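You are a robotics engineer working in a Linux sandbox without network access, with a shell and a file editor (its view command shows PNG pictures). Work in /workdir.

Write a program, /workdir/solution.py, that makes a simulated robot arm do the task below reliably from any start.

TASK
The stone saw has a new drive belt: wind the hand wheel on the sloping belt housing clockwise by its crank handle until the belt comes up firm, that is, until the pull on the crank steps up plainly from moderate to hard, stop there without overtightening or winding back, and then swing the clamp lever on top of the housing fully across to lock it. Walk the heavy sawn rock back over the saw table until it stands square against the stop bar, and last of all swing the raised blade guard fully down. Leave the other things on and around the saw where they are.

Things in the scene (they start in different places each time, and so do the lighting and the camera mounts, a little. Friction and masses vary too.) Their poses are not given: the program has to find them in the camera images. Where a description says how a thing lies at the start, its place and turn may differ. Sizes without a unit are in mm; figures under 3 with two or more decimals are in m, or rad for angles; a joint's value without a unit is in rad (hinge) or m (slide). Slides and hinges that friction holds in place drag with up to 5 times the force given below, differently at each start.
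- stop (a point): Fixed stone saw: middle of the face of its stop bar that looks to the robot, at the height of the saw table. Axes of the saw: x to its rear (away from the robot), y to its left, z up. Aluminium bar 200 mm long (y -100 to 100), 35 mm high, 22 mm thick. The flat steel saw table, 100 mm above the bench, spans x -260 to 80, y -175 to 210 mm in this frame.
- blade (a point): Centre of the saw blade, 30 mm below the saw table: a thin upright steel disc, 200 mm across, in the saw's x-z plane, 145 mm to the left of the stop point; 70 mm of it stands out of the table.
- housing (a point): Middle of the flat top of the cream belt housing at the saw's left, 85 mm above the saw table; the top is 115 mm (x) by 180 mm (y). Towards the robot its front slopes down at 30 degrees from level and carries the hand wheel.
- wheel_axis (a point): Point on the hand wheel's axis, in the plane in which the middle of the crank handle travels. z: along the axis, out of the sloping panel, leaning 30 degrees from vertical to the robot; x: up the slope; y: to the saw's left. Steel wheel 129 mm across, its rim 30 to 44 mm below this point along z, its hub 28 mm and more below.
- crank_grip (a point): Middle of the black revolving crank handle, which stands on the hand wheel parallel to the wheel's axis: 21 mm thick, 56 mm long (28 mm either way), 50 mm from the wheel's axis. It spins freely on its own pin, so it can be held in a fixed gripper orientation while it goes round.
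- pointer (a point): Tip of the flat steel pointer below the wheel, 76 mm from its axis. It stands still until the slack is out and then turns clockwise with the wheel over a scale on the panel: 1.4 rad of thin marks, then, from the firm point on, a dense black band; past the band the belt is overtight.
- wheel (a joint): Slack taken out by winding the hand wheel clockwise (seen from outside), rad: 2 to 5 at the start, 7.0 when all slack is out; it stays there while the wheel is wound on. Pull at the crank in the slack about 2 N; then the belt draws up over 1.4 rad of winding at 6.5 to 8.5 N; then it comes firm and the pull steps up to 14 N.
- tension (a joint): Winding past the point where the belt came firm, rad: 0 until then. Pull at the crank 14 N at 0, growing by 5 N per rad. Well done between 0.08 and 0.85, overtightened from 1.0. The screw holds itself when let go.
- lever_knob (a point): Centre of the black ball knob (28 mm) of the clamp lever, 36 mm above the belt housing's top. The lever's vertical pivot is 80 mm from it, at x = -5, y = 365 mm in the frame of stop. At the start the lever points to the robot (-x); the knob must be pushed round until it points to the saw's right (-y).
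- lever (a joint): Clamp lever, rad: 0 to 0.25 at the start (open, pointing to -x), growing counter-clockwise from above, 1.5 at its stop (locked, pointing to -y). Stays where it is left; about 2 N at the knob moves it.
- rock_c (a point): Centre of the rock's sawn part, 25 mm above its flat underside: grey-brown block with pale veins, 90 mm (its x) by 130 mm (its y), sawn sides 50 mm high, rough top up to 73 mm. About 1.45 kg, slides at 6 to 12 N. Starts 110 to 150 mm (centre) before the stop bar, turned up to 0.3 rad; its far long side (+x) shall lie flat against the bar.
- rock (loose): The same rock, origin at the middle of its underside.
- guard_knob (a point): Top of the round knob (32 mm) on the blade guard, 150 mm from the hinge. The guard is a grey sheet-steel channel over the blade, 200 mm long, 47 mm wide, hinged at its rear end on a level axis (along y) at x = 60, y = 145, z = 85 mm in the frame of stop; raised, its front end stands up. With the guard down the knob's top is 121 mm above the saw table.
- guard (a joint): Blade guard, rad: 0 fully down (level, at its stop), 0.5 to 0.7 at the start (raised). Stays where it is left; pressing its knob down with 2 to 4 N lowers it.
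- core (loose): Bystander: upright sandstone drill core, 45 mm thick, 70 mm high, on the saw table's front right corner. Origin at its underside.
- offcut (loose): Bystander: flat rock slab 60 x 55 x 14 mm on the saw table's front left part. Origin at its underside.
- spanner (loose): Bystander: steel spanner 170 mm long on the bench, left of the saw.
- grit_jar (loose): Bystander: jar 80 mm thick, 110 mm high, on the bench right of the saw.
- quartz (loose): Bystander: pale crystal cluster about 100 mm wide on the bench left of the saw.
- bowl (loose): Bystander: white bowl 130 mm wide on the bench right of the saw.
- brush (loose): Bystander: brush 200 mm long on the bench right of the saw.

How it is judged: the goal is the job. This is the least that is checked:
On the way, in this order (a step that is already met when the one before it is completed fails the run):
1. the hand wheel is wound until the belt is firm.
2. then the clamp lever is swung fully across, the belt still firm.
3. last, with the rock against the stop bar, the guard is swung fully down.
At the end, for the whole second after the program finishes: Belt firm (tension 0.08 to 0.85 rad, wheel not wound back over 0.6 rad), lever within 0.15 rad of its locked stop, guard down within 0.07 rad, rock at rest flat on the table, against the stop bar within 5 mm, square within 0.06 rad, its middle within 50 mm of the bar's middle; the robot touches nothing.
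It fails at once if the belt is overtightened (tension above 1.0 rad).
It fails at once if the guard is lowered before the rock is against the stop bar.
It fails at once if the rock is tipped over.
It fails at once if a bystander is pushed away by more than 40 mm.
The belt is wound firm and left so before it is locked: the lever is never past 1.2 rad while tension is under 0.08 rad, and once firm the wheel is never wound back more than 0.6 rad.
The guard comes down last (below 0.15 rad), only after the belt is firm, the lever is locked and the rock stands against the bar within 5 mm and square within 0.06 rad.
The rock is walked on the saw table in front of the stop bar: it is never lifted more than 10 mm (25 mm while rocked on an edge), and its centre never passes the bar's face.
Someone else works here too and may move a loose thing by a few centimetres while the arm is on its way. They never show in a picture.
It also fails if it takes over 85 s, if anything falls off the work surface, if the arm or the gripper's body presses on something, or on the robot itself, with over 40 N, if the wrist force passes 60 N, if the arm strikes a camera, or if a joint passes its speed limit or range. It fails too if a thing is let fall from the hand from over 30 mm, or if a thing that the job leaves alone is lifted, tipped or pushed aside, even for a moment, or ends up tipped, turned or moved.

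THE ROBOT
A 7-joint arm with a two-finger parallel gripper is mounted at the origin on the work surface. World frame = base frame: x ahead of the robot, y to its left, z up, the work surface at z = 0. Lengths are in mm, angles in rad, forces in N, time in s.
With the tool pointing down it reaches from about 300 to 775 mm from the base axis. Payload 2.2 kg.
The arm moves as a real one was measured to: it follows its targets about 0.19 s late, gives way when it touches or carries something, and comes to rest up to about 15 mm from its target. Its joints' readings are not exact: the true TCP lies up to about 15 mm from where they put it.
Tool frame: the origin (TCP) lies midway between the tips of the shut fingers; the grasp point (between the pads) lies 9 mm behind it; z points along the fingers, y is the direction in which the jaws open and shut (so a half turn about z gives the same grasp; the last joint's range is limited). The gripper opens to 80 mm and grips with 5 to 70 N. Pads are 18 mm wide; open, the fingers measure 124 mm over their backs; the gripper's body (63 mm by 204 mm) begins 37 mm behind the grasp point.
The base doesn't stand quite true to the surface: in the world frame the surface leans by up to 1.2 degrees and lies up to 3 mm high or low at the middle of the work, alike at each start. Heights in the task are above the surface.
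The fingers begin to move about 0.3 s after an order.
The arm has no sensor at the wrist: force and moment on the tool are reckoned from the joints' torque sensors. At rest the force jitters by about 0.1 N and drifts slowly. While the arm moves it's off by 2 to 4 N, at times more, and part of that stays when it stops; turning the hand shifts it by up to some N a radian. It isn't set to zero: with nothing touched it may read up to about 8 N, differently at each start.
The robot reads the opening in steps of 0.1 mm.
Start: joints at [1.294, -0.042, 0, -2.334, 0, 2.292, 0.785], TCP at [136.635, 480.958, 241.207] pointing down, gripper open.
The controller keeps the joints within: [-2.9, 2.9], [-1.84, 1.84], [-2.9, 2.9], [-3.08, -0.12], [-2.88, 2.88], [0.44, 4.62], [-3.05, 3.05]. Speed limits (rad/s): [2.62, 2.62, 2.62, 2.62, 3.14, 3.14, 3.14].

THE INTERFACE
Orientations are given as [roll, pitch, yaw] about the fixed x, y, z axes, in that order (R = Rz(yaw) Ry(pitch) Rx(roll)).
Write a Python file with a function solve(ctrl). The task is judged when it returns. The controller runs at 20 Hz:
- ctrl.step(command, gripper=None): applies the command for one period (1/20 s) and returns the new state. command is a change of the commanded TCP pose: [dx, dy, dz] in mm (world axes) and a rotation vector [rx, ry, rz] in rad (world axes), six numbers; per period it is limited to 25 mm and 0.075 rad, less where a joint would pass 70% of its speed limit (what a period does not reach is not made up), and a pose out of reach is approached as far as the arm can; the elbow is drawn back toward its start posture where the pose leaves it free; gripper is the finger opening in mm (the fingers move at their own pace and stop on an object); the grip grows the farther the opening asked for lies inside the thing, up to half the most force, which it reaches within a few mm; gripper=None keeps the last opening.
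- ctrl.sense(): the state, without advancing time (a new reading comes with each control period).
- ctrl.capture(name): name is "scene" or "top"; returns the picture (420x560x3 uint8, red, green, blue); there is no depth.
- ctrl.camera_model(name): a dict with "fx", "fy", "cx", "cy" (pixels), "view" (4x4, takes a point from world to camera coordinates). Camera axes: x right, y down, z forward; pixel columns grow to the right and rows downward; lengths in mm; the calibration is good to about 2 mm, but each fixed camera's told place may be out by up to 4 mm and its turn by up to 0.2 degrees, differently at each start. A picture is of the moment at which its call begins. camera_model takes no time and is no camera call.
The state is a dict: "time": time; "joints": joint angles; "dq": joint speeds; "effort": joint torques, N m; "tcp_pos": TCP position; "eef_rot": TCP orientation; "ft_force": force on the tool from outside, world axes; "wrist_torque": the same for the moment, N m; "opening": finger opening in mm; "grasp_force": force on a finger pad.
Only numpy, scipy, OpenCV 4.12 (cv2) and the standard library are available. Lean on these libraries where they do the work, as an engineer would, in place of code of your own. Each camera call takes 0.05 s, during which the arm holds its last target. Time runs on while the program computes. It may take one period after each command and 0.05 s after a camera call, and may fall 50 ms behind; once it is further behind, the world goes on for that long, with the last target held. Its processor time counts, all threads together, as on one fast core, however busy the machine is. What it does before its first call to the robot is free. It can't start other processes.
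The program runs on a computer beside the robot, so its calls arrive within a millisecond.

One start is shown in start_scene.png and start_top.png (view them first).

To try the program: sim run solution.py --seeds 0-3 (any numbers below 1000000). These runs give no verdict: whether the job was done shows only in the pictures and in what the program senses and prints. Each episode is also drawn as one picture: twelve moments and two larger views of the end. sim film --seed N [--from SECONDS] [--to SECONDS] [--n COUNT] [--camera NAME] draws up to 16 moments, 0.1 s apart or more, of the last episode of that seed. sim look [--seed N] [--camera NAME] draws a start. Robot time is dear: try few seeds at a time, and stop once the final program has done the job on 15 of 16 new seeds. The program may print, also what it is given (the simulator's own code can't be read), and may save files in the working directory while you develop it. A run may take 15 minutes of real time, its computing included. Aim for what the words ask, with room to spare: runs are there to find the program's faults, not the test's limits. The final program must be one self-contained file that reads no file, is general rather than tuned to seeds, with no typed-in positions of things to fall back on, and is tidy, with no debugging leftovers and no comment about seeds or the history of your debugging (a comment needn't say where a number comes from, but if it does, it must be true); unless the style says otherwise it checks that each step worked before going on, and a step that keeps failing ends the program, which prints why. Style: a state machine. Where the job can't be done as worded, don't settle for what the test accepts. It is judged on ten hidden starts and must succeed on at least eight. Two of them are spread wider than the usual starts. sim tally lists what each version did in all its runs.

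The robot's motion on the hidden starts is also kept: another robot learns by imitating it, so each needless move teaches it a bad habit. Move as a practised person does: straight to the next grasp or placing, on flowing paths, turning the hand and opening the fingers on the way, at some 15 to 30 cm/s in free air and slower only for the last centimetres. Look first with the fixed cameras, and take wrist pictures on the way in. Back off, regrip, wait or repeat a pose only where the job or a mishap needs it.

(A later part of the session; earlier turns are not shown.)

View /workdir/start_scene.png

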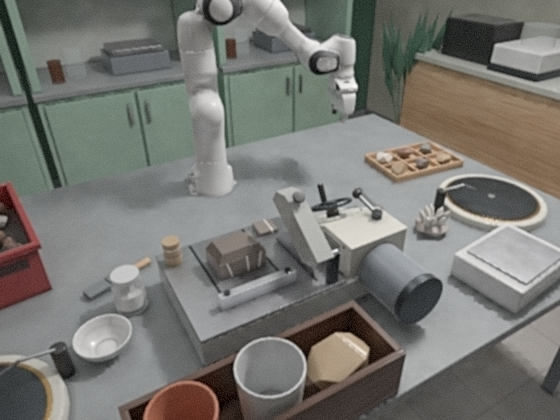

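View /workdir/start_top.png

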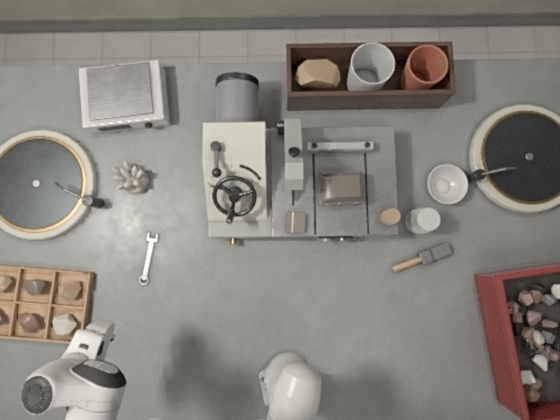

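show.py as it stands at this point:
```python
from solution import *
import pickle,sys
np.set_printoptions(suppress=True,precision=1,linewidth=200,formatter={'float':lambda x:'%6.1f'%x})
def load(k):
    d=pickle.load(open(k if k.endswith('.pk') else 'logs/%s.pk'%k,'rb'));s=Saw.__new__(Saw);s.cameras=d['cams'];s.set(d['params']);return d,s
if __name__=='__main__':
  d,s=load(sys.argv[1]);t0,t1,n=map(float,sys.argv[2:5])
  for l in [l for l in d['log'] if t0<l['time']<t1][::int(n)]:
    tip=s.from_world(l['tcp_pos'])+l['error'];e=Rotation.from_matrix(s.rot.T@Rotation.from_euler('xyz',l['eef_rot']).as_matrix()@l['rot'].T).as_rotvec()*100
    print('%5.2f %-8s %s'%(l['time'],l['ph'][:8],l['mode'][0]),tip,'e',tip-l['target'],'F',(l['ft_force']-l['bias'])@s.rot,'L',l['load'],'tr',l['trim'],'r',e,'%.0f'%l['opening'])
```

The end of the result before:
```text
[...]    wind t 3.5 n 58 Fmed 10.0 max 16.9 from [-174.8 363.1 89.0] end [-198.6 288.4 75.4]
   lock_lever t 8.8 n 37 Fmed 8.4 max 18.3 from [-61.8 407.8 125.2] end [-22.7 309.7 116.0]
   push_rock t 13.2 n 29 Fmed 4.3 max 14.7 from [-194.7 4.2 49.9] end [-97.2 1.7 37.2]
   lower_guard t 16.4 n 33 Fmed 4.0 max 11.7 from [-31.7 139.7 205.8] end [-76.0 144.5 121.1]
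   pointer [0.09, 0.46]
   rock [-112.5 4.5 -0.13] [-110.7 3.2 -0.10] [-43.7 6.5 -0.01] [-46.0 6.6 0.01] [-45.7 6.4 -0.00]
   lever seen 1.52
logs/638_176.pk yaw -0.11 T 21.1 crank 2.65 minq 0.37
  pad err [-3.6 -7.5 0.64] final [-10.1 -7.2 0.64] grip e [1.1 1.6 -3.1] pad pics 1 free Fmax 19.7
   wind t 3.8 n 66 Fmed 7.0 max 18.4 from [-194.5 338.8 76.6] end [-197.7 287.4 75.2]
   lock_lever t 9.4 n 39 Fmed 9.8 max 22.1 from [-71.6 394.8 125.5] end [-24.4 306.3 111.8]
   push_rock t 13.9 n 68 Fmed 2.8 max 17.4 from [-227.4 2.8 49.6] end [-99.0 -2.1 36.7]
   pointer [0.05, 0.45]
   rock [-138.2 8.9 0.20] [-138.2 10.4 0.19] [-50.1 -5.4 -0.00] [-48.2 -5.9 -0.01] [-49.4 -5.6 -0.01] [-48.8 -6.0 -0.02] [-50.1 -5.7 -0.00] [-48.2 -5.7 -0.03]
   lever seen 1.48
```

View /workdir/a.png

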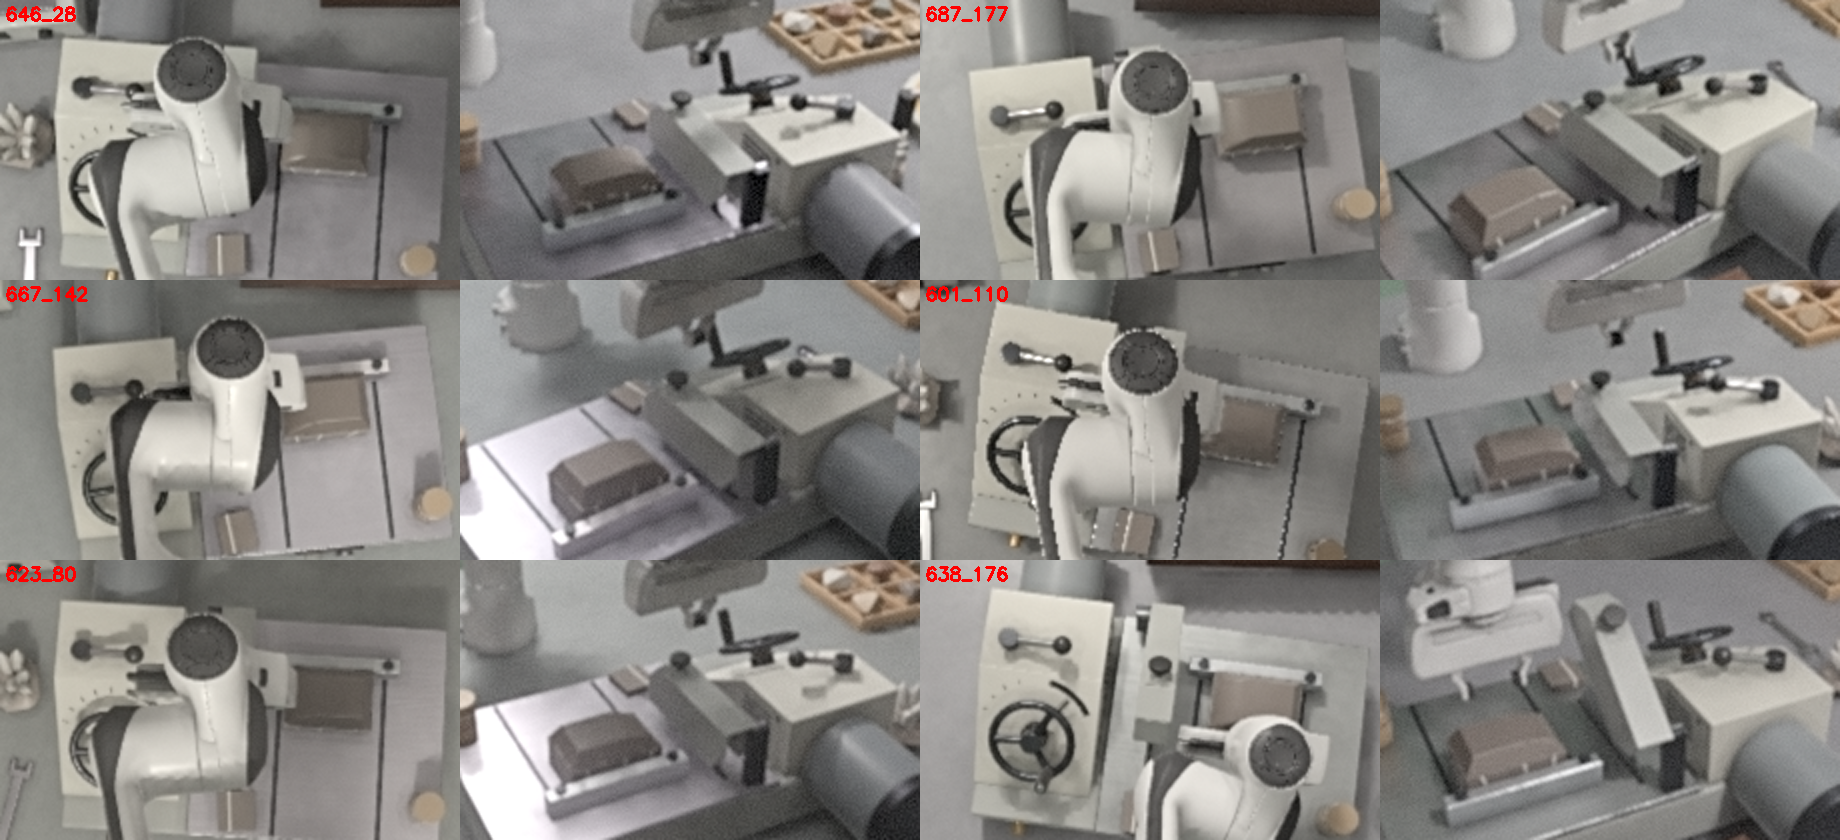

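```bash
cd /workdir; python3 show.py 601_110 8.3 11.6 2; python3 show.py 687_177 9.5 12 2;python3 - <<'E'
from show import *
d,s=load('687_177');np.set_printoptions(formatter={'float':lambda x:'%5.2f'%x})
for l in d['log'][::10]:print('%.1f'%l['time'],l['ph'],l['joints'])
E
```

```bash
cd /workdir; sim film --seed 2 --from 8.8 --to 11.4 --n 12 --camera scene
```

```text
 8.35 lock_lev f [-140.9  347.1  159.8] e [ -40.6  -40.4    8.0] F [  -1.0   -0.5    0.7] L [  -0.0    0.0   -0.0] tr [   0.4    0.7   -0.0] r [  -7.4  -11.5   21.4] 0
 8.45 lock_lev f [-123.9  362.2  161.6] e [ -38.8  -35.7    8.2] F [   0.5   -0.6    0.1] L [  -0.0    0.0   -0.0] tr [   0.3    0.6   -0.0] r [  -5.6   -8.9   16.5] 0
 8.55 lock_lev f [-106.4  377.5  162.5] e [ -30.7  -25.0    8.5] F [  -0.6   -0.9   -0.4] L [  -0.0    0.0   -0.0] tr [   0.7    1.0   -0.5] r [  -3.4   -6.1   10.6] 0
 8.65 lock_lev f [ -90.7  389.3  161.0] e [ -18.7  -12.4   12.6] F [   0.7   -0.6    1.0] L [  -0.0    0.0   -0.0] tr [   1.5    1.8   -1.3] r [  -2.0   -4.3    6.7] 0
 8.75 lock_lev f [ -79.1  396.2  156.2] e [  -9.4   -3.0   21.3] F [   0.9   -0.5   -0.1] L [  -0.0    0.0   -0.0] tr [   2.2    2.7   -2.1] r [  -1.1   -3.4    4.6] 0
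 8.85 lock_lev f [ -72.6  398.0  146.4] e [  -4.3    2.0   25.7] F [   0.1    0.5    2.2] L [  -0.0    0.0   -0.0] tr [   1.9    2.3   -1.8] r [  -1.0   -2.4    3.1] 0
 8.95 lock_lev f [ -70.5  395.8  132.6] e [  -2.7    2.0   20.6] F [  -0.6    0.1   -0.9] L [  -0.0    0.0   -0.0] tr [   1.8    2.4   -1.5] r [  -1.8   -0.9    2.3] 0
 9.05 lock_lev d [ -68.3  393.7  120.1] e [   2.3    7.4    8.1] F [  -1.0   -0.2   -0.9] L [  -0.7   -2.2    0.0] tr [   1.9    2.6   -1.3] r [  -2.2   -0.2    2.0] 0
 9.15 lock_lev d [ -66.6  391.0  112.0] e [   3.0    1.7   -0.0] F [  -0.5   -0.7   -1.6] L [  -5.8  -15.5    0.0] tr [   1.9    2.6   -1.3] r [  -2.5    0.1    1.6] 0
 9.25 lock_lev d [ -66.0  385.7  108.0] e [   5.2    1.3   -4.0] F [  -0.3    0.4   -1.8] L [  -6.2  -21.4    0.0] tr [   1.9    2.6   -1.3] r [  -2.5    0.2    1.0] 0
 9.35 lock_lev d [ -66.0  378.0  106.1] e [   7.3    3.6   -5.9] F [  -0.6    1.1   -0.2] L [  -3.1  -22.8    0.0] tr [   1.9    2.6   -1.3] r [  -2.5    0.1    0.2] 0
 9.45 lock_lev d [ -66.1  367.9  105.8] e [   7.7    8.3   -6.2] F [  -1.3   -0.5   -0.3] L [   1.5  -19.2    0.0] tr [   1.9    2.6   -1.3] r [  -2.5    0.1   -0.4] 0
 9.55 lock_lev d [ -65.0  359.5  107.1] e [   5.2   16.8   -4.9] F [  -2.6    7.7   -3.9] L [   4.2  -12.2    0.0] tr [   1.9    2.6   -1.3] r [  -1.8   -0.1   -0.5] 0
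 9.65 lock_lev d [ -64.8  357.7  107.1] e [   6.2   12.7   -4.9] F [  -2.3    5.7   -0.0] L [   7.6  -25.3   -0.3] tr [   1.9    2.6   -1.3] r [  -0.7   -0.3   -0.0] 0
 9.75 lock_lev d [ -63.6  354.0  108.3] e [   7.9    7.4   -3.7] F [  -4.4    7.2   -1.3] L [  10.4  -37.6   -0.3] tr [   1.9    2.6   -1.3] r [  -0.2   -0.2    0.2] 0
 9.85 lock_lev d [ -61.8  346.8  107.9] e [   6.9    8.3   -4.1] F [  -3.4   11.3   -2.2] L [  15.9  -38.3   -0.3] tr [   1.9    2.6   -1.3] r [  -0.0   -0.2    0.5] 0
 9.95 lock_lev d [ -57.8  338.1  108.2] e [   4.0   12.4   -3.8] F [  -3.8   12.1   -3.4] L [  21.5  -31.2   -0.4] tr [   1.9    2.6   -1.3] r [   0.2   -0.2    0.6] 0
10.05 lock_lev d [ -52.6  328.9  108.2] e [  -1.3   15.1   -3.8] F [  -8.1   16.4   -3.5] L [  24.4  -22.1   -0.4] tr [   1.9    2.6   -1.3] r [   0.3    0.1    0.6] 0
10.15 lock_lev d [ -47.6  322.4  109.1] e [  -6.4   16.2   -2.9] F [  -8.5   11.6   -4.4] L [  25.3  -15.6   -0.5] tr [   1.9    2.6   -1.3] r [   0.8    0.3    0.9] 0
10.25 lock_lev d [ -41.8  318.7  109.2] e [  -4.1   14.4   -2.8] F [ -11.9    6.5   -0.2] L [  29.0  -15.6   -0.8] tr [   1.9    2.6   -1.3] r [   1.0    0.2    1.1] 0
10.35 lock_lev d [ -35.5  314.6  111.0] e [  -5.4   13.9   -1.0] F [  -9.3    4.8    0.7] L [  27.7  -10.9   -0.8] tr [   1.9    2.6   -1.3] r [   1.0    0.3    1.0] 0
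10.45 lock_lev d [ -28.5  311.5  115.9] e [  -6.3   13.4    3.9] F [ -12.8    7.6   -0.3] L [  24.6   -6.3   -0.7] tr [   1.9    2.6   -1.3] r [   1.1    0.1    0.8] 0
10.55 lock_lev d [ -23.2  310.2  116.3] e [  -8.2   13.5    4.3] F [ -13.3    3.8    3.8] L [  21.8   -3.2   -0.7] tr [   1.9    2.6   -1.3] r [   0.9    0.3    0.6] 0
10.65 lock_lev d [ -21.7  310.1  116.8] e [  -7.5   13.5    4.8] F [ -16.0    3.7    2.2] L [  25.0   -3.3    0.2] tr [   1.9    2.6   -1.3] r [   0.5    1.4    0.3] 0
10.75 lock_lev d [ -20.9  309.9  116.6] e [  -1.6   12.4    4.6] F [ -21.5    3.5    8.0] L [  33.7   -7.1    0.2] tr [   1.9    2.6   -1.3] r [   0.0    2.2    0.1] 0
10.85 lock_lev d [ -20.1  309.8  117.3] e [   0.8   11.9    5.3] F [ -23.2    3.8    6.3] L [  39.0   -9.3    1.0] tr [   1.9    2.6   -1.3] r [  -0.1    2.7    0.1] 0
10.95 lock_lev d [ -19.5  309.7  117.7] e [   1.7   11.7    5.7] F [ -23.9    4.1    4.6] L [  43.2  -10.4    1.6] tr [   1.9    2.6   -1.3] r [  -0.2    3.3    0.1] 0
11.05 lock_lev d [ -18.7  309.6  118.2] e [   2.4   11.7    6.2] F [ -23.5    4.3    5.1] L [  46.9  -11.3    2.0] tr [   1.9    2.6   -1.3] r [  -0.3    3.8    0.1] 0
11.15 lock_lev d [ -12.7  308.7  120.7] e [   3.8   11.8    8.7] F [  -5.1    3.6   -0.2] L [  46.9   -7.9    2.5] tr [   1.9    2.6   -1.3] r [  -0.0    3.1    0.0] 0
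11.25 lock_lev f [   4.9  299.2  122.7] e [  10.0   -5.6   -0.3] F [  -2.0   -0.7   -0.1] L [  20.7   -5.1   -4.3] tr [   1.9    2.6   -1.3] r [   0.1    1.6   -0.5] 0
11.35 lock_lev f [  18.1  291.8  120.5] e [  27.8  -13.0   -8.8] F [   1.4   -2.2   -1.2] L [   6.2   -1.6   -1.3] tr [   1.6    2.3   -1.2] r [   0.0    0.9   -1.3] 0
11.45 lock_lev f [  16.0  294.3  118.4] e [  34.4  -10.5  -21.7] F [  -0.5   -2.4   -1.8] L [   1.9   -0.5   -0.4] tr [   1.4    2.0   -1.0] r [  -0.1    1.3   -0.9] 0
11.55 lock_lev f [   8.0  303.1  122.6] e [  38.6   -0.2  -31.2] F [  -0.6   -0.8   -2.3] L [   0.6   -0.1   -0.1] tr [   1.2    1.7   -0.9] r [   0.2    1.2    0.2] 0
 9.53 lock_lev f [-106.3  403.9  163.9] e [ -34.8   -1.2   11.5] F [   1.3    1.3    0.9] L [  -0.0    0.0   -0.0] tr [   1.5   -1.2   -1.0] r [  -3.3   -5.4    6.3] 0
 9.62 lock_lev f [ -90.6  408.3  161.5] e [ -21.6    4.9   19.4] F [   1.8    0.4    0.8] L [  -0.0    0.0   -0.0] tr [   2.3   -2.1   -1.8] r [  -1.2   -4.1    3.9] 0
 9.72 lock_lev f [ -80.6  407.8  153.2] e [ -13.4    7.2   25.6] F [   2.6   -0.3    1.3] L [  -0.0    0.0   -0.0] tr [   2.5   -2.2   -2.1] r [   0.1   -2.9    2.3] 0
 9.82 lock_lev f [ -77.0  404.2  139.5] e [ -10.6    6.4   24.1] F [   1.8   -0.4    0.2] L [  -0.0    0.0   -0.0] tr [   2.2   -1.9   -1.8] r [   0.3   -1.0    1.4] 0
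 9.93 lock_lev d [ -75.7  401.1  124.7] e [  -7.4    8.5   12.7] F [  -0.4   -0.5    0.0] L [   0.0    0.0    0.0] tr [   3.0   -2.0   -1.4] r [   0.2    0.5    1.0] 0
10.03 lock_lev d [ -74.4  399.0  113.3] e [  -5.2    8.7    1.3] F [   0.0    1.4   -1.5] L [  -3.1   -7.9    0.0] tr [   3.0   -2.0   -1.4] r [   0.5    1.3    0.7] 0
10.12 lock_lev d [ -73.5  394.2  107.9] e [  -4.0    4.6   -4.1] F [  -0.1    1.2   -1.0] L [  -6.7  -17.5    0.0] tr [   3.0   -2.0   -1.4] r [   0.4    1.6   -0.1] 0
10.22 lock_lev d [ -72.8  386.0  105.9] e [  -0.6    5.4   -6.1] F [  -0.6    0.2   -1.4] L [  -4.6  -19.9    0.0] tr [   3.0   -2.0   -1.4] r [  -0.1    1.5   -0.4] 0
10.32 lock_lev d [ -72.7  375.6  104.6] e [   1.2    8.2   -7.4] F [  -1.1    1.3   -1.6] L [  -0.6  -18.0    0.0] tr [   3.0   -2.0   -1.4] r [  -0.4    1.4   -0.6] 0
10.43 lock_lev d [ -72.3  364.5  104.4] e [   0.3   13.3   -7.6] F [  -2.7    8.8   -2.0] L [   2.6  -12.5    0.0] tr [   3.0   -2.0   -1.4] r [  -0.4    1.3   -0.6] 0
10.53 lock_lev d [ -72.0  362.7  104.3] e [   0.1   13.4   -7.7] F [  -4.4   10.6    0.1] L [   4.8  -21.3    0.0] tr [   3.0   -2.0   -1.4] r [   0.3    1.4   -0.1] 0
10.62 lock_lev d [ -71.8  360.8  104.5] e [   1.6    4.8   -7.5] F [  -4.4   11.0   -0.7] L [   4.7  -39.3    0.0] tr [   3.0   -2.0   -1.4] r [   0.6    1.5    0.3] 0
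10.72 lock_lev d [ -70.7  354.4  104.9] e [   1.8    3.7   -7.1] F [  -2.7   10.6   -0.3] L [   8.8  -44.3    0.0] tr [   3.0   -2.0   -1.4] r [   0.8    1.5    0.6] 0
10.82 lock_lev d [ -68.6  344.2  105.4] e [  -1.1    8.3   -6.6] F [   0.2   13.0   -2.2] L [  16.6  -36.8    0.0] tr [   3.0   -2.0   -1.4] r [   0.8    1.2    0.7] 0
10.93 lock_lev d [ -64.0  335.0  106.0] e [  -4.8   12.7   -6.0] F [  -0.6   13.1   -3.7] L [  22.2  -28.0   -0.3] tr [   3.0   -2.0   -1.4] r [   0.8    0.5    0.9] 0
11.03 lock_lev d [ -58.2  326.5  106.5] e [  -6.1   12.0   -5.5] F [  -2.5    2.5   -2.9] L [  26.8  -24.6   -0.3] tr [   3.0   -2.0   -1.4] r [   0.6    0.1    0.5] 0
11.12 lock_lev d [ -50.8  318.7  106.6] e [ -10.2   12.8   -5.4] F [ -10.1    9.1    2.0] L [  27.1  -16.1   -0.3] tr [   3.0   -2.0   -1.4] r [   0.4    0.0    0.4] 0
11.22 lock_lev d [ -44.1  313.8  107.2] e [ -10.0   11.4   -4.8] F [ -11.7    6.0    0.2] L [  28.2  -12.9   -0.3] tr [   3.0   -2.0   -1.4] r [   0.2    0.7    0.3] 0
11.32 lock_lev d [ -37.5  310.3  107.6] e [  -8.6   10.0   -4.4] F [ -12.2    5.8   -1.3] L [  28.3  -10.3   -0.3] tr [   3.0   -2.0   -1.4] r [  -0.0    1.4    0.0] 0
11.43 lock_lev d [ -30.8  307.8  108.0] e [  -8.2    9.5   -4.0] F [ -13.9    5.8    0.7] L [  26.7   -6.9   -0.3] tr [   3.0   -2.0   -1.4] r [  -0.2    1.6   -0.2] 0
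11.53 lock_lev d [ -25.4  305.8  108.4] e [  -8.1    8.7   -3.6] F [ -18.0    5.2    0.8] L [  25.8   -4.6   -0.3] tr [   3.0   -2.0   -1.4] r [  -0.4    1.8   -0.4] 0
11.62 lock_lev d [ -25.6  305.7  109.0] e [  -5.4    8.0   -3.0] F [ -17.4    3.1   -0.3] L [  32.3   -7.2    0.1] tr [   3.0   -2.0   -1.4] r [  -0.8    3.3   -0.4] 0
11.72 lock_lev d [ -25.5  305.6  108.8] e [  -1.6    7.0   -3.2] F [ -23.0    4.2    6.3] L [  39.4  -11.1    0.1] tr [   3.0   -2.0   -1.4] r [  -1.2    4.2   -0.4] 0
11.82 lock_lev f [ -25.4  305.3  108.8] e [   0.4    0.1   -1.2] F [ -26.9    5.1    7.4] L [  23.2  -10.7    1.9] tr [   3.0   -2.0   -1.4] r [  -1.3    4.9   -0.4] 0
11.93 lock_lev f [ -25.9  305.9  108.8] e [   4.4    0.6   -7.3] F [ -18.3    2.7    6.8] L [   7.0   -3.2    0.6] tr [   2.6   -1.7   -1.2] r [  -1.2    5.3   -0.4] 0
0.3 grasp_crank [ 1.29 -0.04 -0.00 -2.33  0.00  2.29  0.79]
0.8 grasp_crank [ 1.27 -0.11 -0.03 -2.41 -0.04  2.29  0.75]
1.3 grasp_crank [ 1.08 -0.42 -0.08 -2.74 -0.35  2.41  0.66]
1.8 grasp_crank [ 0.76 -0.63 -0.21 -2.97 -0.73  2.67  0.47]
2.4 grasp_crank [ 0.61 -0.54 -0.47 -2.92 -0.85  2.85  0.18]
2.9 grasp_crank [ 0.49 -0.22 -0.43 -2.81 -0.92  3.09  0.21]
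3.4 grasp_crank [ 0.29 -0.04 -0.26 -2.70 -1.17  3.18  0.47]
3.9 grasp_crank [ 0.24 -0.04 -0.20 -2.70 -1.17  3.18  0.47]
4.4 wind [ 0.19 -0.03 -0.12 -2.68 -1.24  3.18  0.58]
4.9 wind [ 0.24 -0.02 -0.03 -2.64 -0.86  3.11  0.33]
5.4 wind [ 0.25 -0.00 -0.01 -2.57 -0.47  3.07 -0.03]
5.9 wind [ 0.21  0.01 -0.01 -2.54 -0.17  3.06 -0.37]
6.4 wind [ 0.18 -0.01 -0.01 -2.60  0.10  3.10 -0.67]
6.9 wind [ 0.25 -0.04 -0.05 -2.71  0.32  3.21 -0.87]
7.4 wind [-0.27 -0.05  0.55 -2.79  0.40  3.28 -0.86]
8.0 wind [-0.33 -0.06  0.63 -2.81  0.40  3.29 -0.82]
8.5 lock_lever [-0.13 -0.06  0.43 -2.80  0.38  3.27 -0.82]
9.0 lock_lever [-0.13 -0.25  0.45 -2.77  0.27  3.00 -0.62]
9.5 lock_lever [-0.29  0.01  0.68 -2.25 -0.13  2.48  0.23]
10.0 lock_lever [-0.16  0.24  0.54 -2.09 -0.22  2.44  0.35]
10.5 lock_lever [-0.13  0.24  0.44 -2.12 -0.19  2.48  0.28]
11.0 lock_lever [-0.10  0.25  0.36 -2.10 -0.13  2.49  0.17]
11.5 lock_lever [-0.05  0.33  0.27 -1.96 -0.13  2.42  0.13]
12.0 lock_lever [-0.01  0.34  0.22 -1.93 -0.12  2.36  0.12]
12.5 push_rock [ 0.01  0.15  0.19 -2.08 -0.05  2.40  0.08]
13.0 push_rock [-0.04 -0.20  0.07 -2.46  0.05  2.40  0.10]
13.5 push_rock [-0.19 -0.24 -0.07 -2.57  0.07  2.46  0.19]
14.1 push_rock [-0.27 -0.04 -0.15 -2.51  0.16  2.60  0.09]
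14.6 push_rock [-0.28  0.14 -0.12 -2.45  0.23  2.70  0.03]
15.1 push_rock [-0.28  0.24 -0.07 -2.32  0.23  2.70  0.06]
15.6 push_rock [-0.28  0.34 -0.05 -2.17  0.21  2.65  0.13]
16.1 push_rock [-0.28  0.41 -0.03 -2.05  0.18  2.59  0.18]
16.6 lower_guard [-0.28  0.41 -0.03 -2.04  0.16  2.56  0.20]
17.1 lower_guard [-0.29  0.25 -0.02 -1.97  0.12  2.34  0.25]
17.6 lower_guard [-0.18  0.32  0.03 -1.62  0.02  1.95  0.47]
18.2 lower_guard [-0.08  0.35  0.05 -1.61  0.00  1.93  0.59]
18.7 lower_guard [-0.08  0.29  0.04 -1.76  0.00  2.04  0.59]
19.2 lower_guard [-0.08  0.26  0.03 -1.92  0.00  2.17  0.59]
19.7 lower_guard [-0.08  0.26  0.03 -1.98  0.00  2.23  0.59]
20.2 lower_guard [-0.08  0.23  0.03 -1.95  0.00  2.16  0.59]
```

```text
picture: /workdir/pics/part_0_2.png
```

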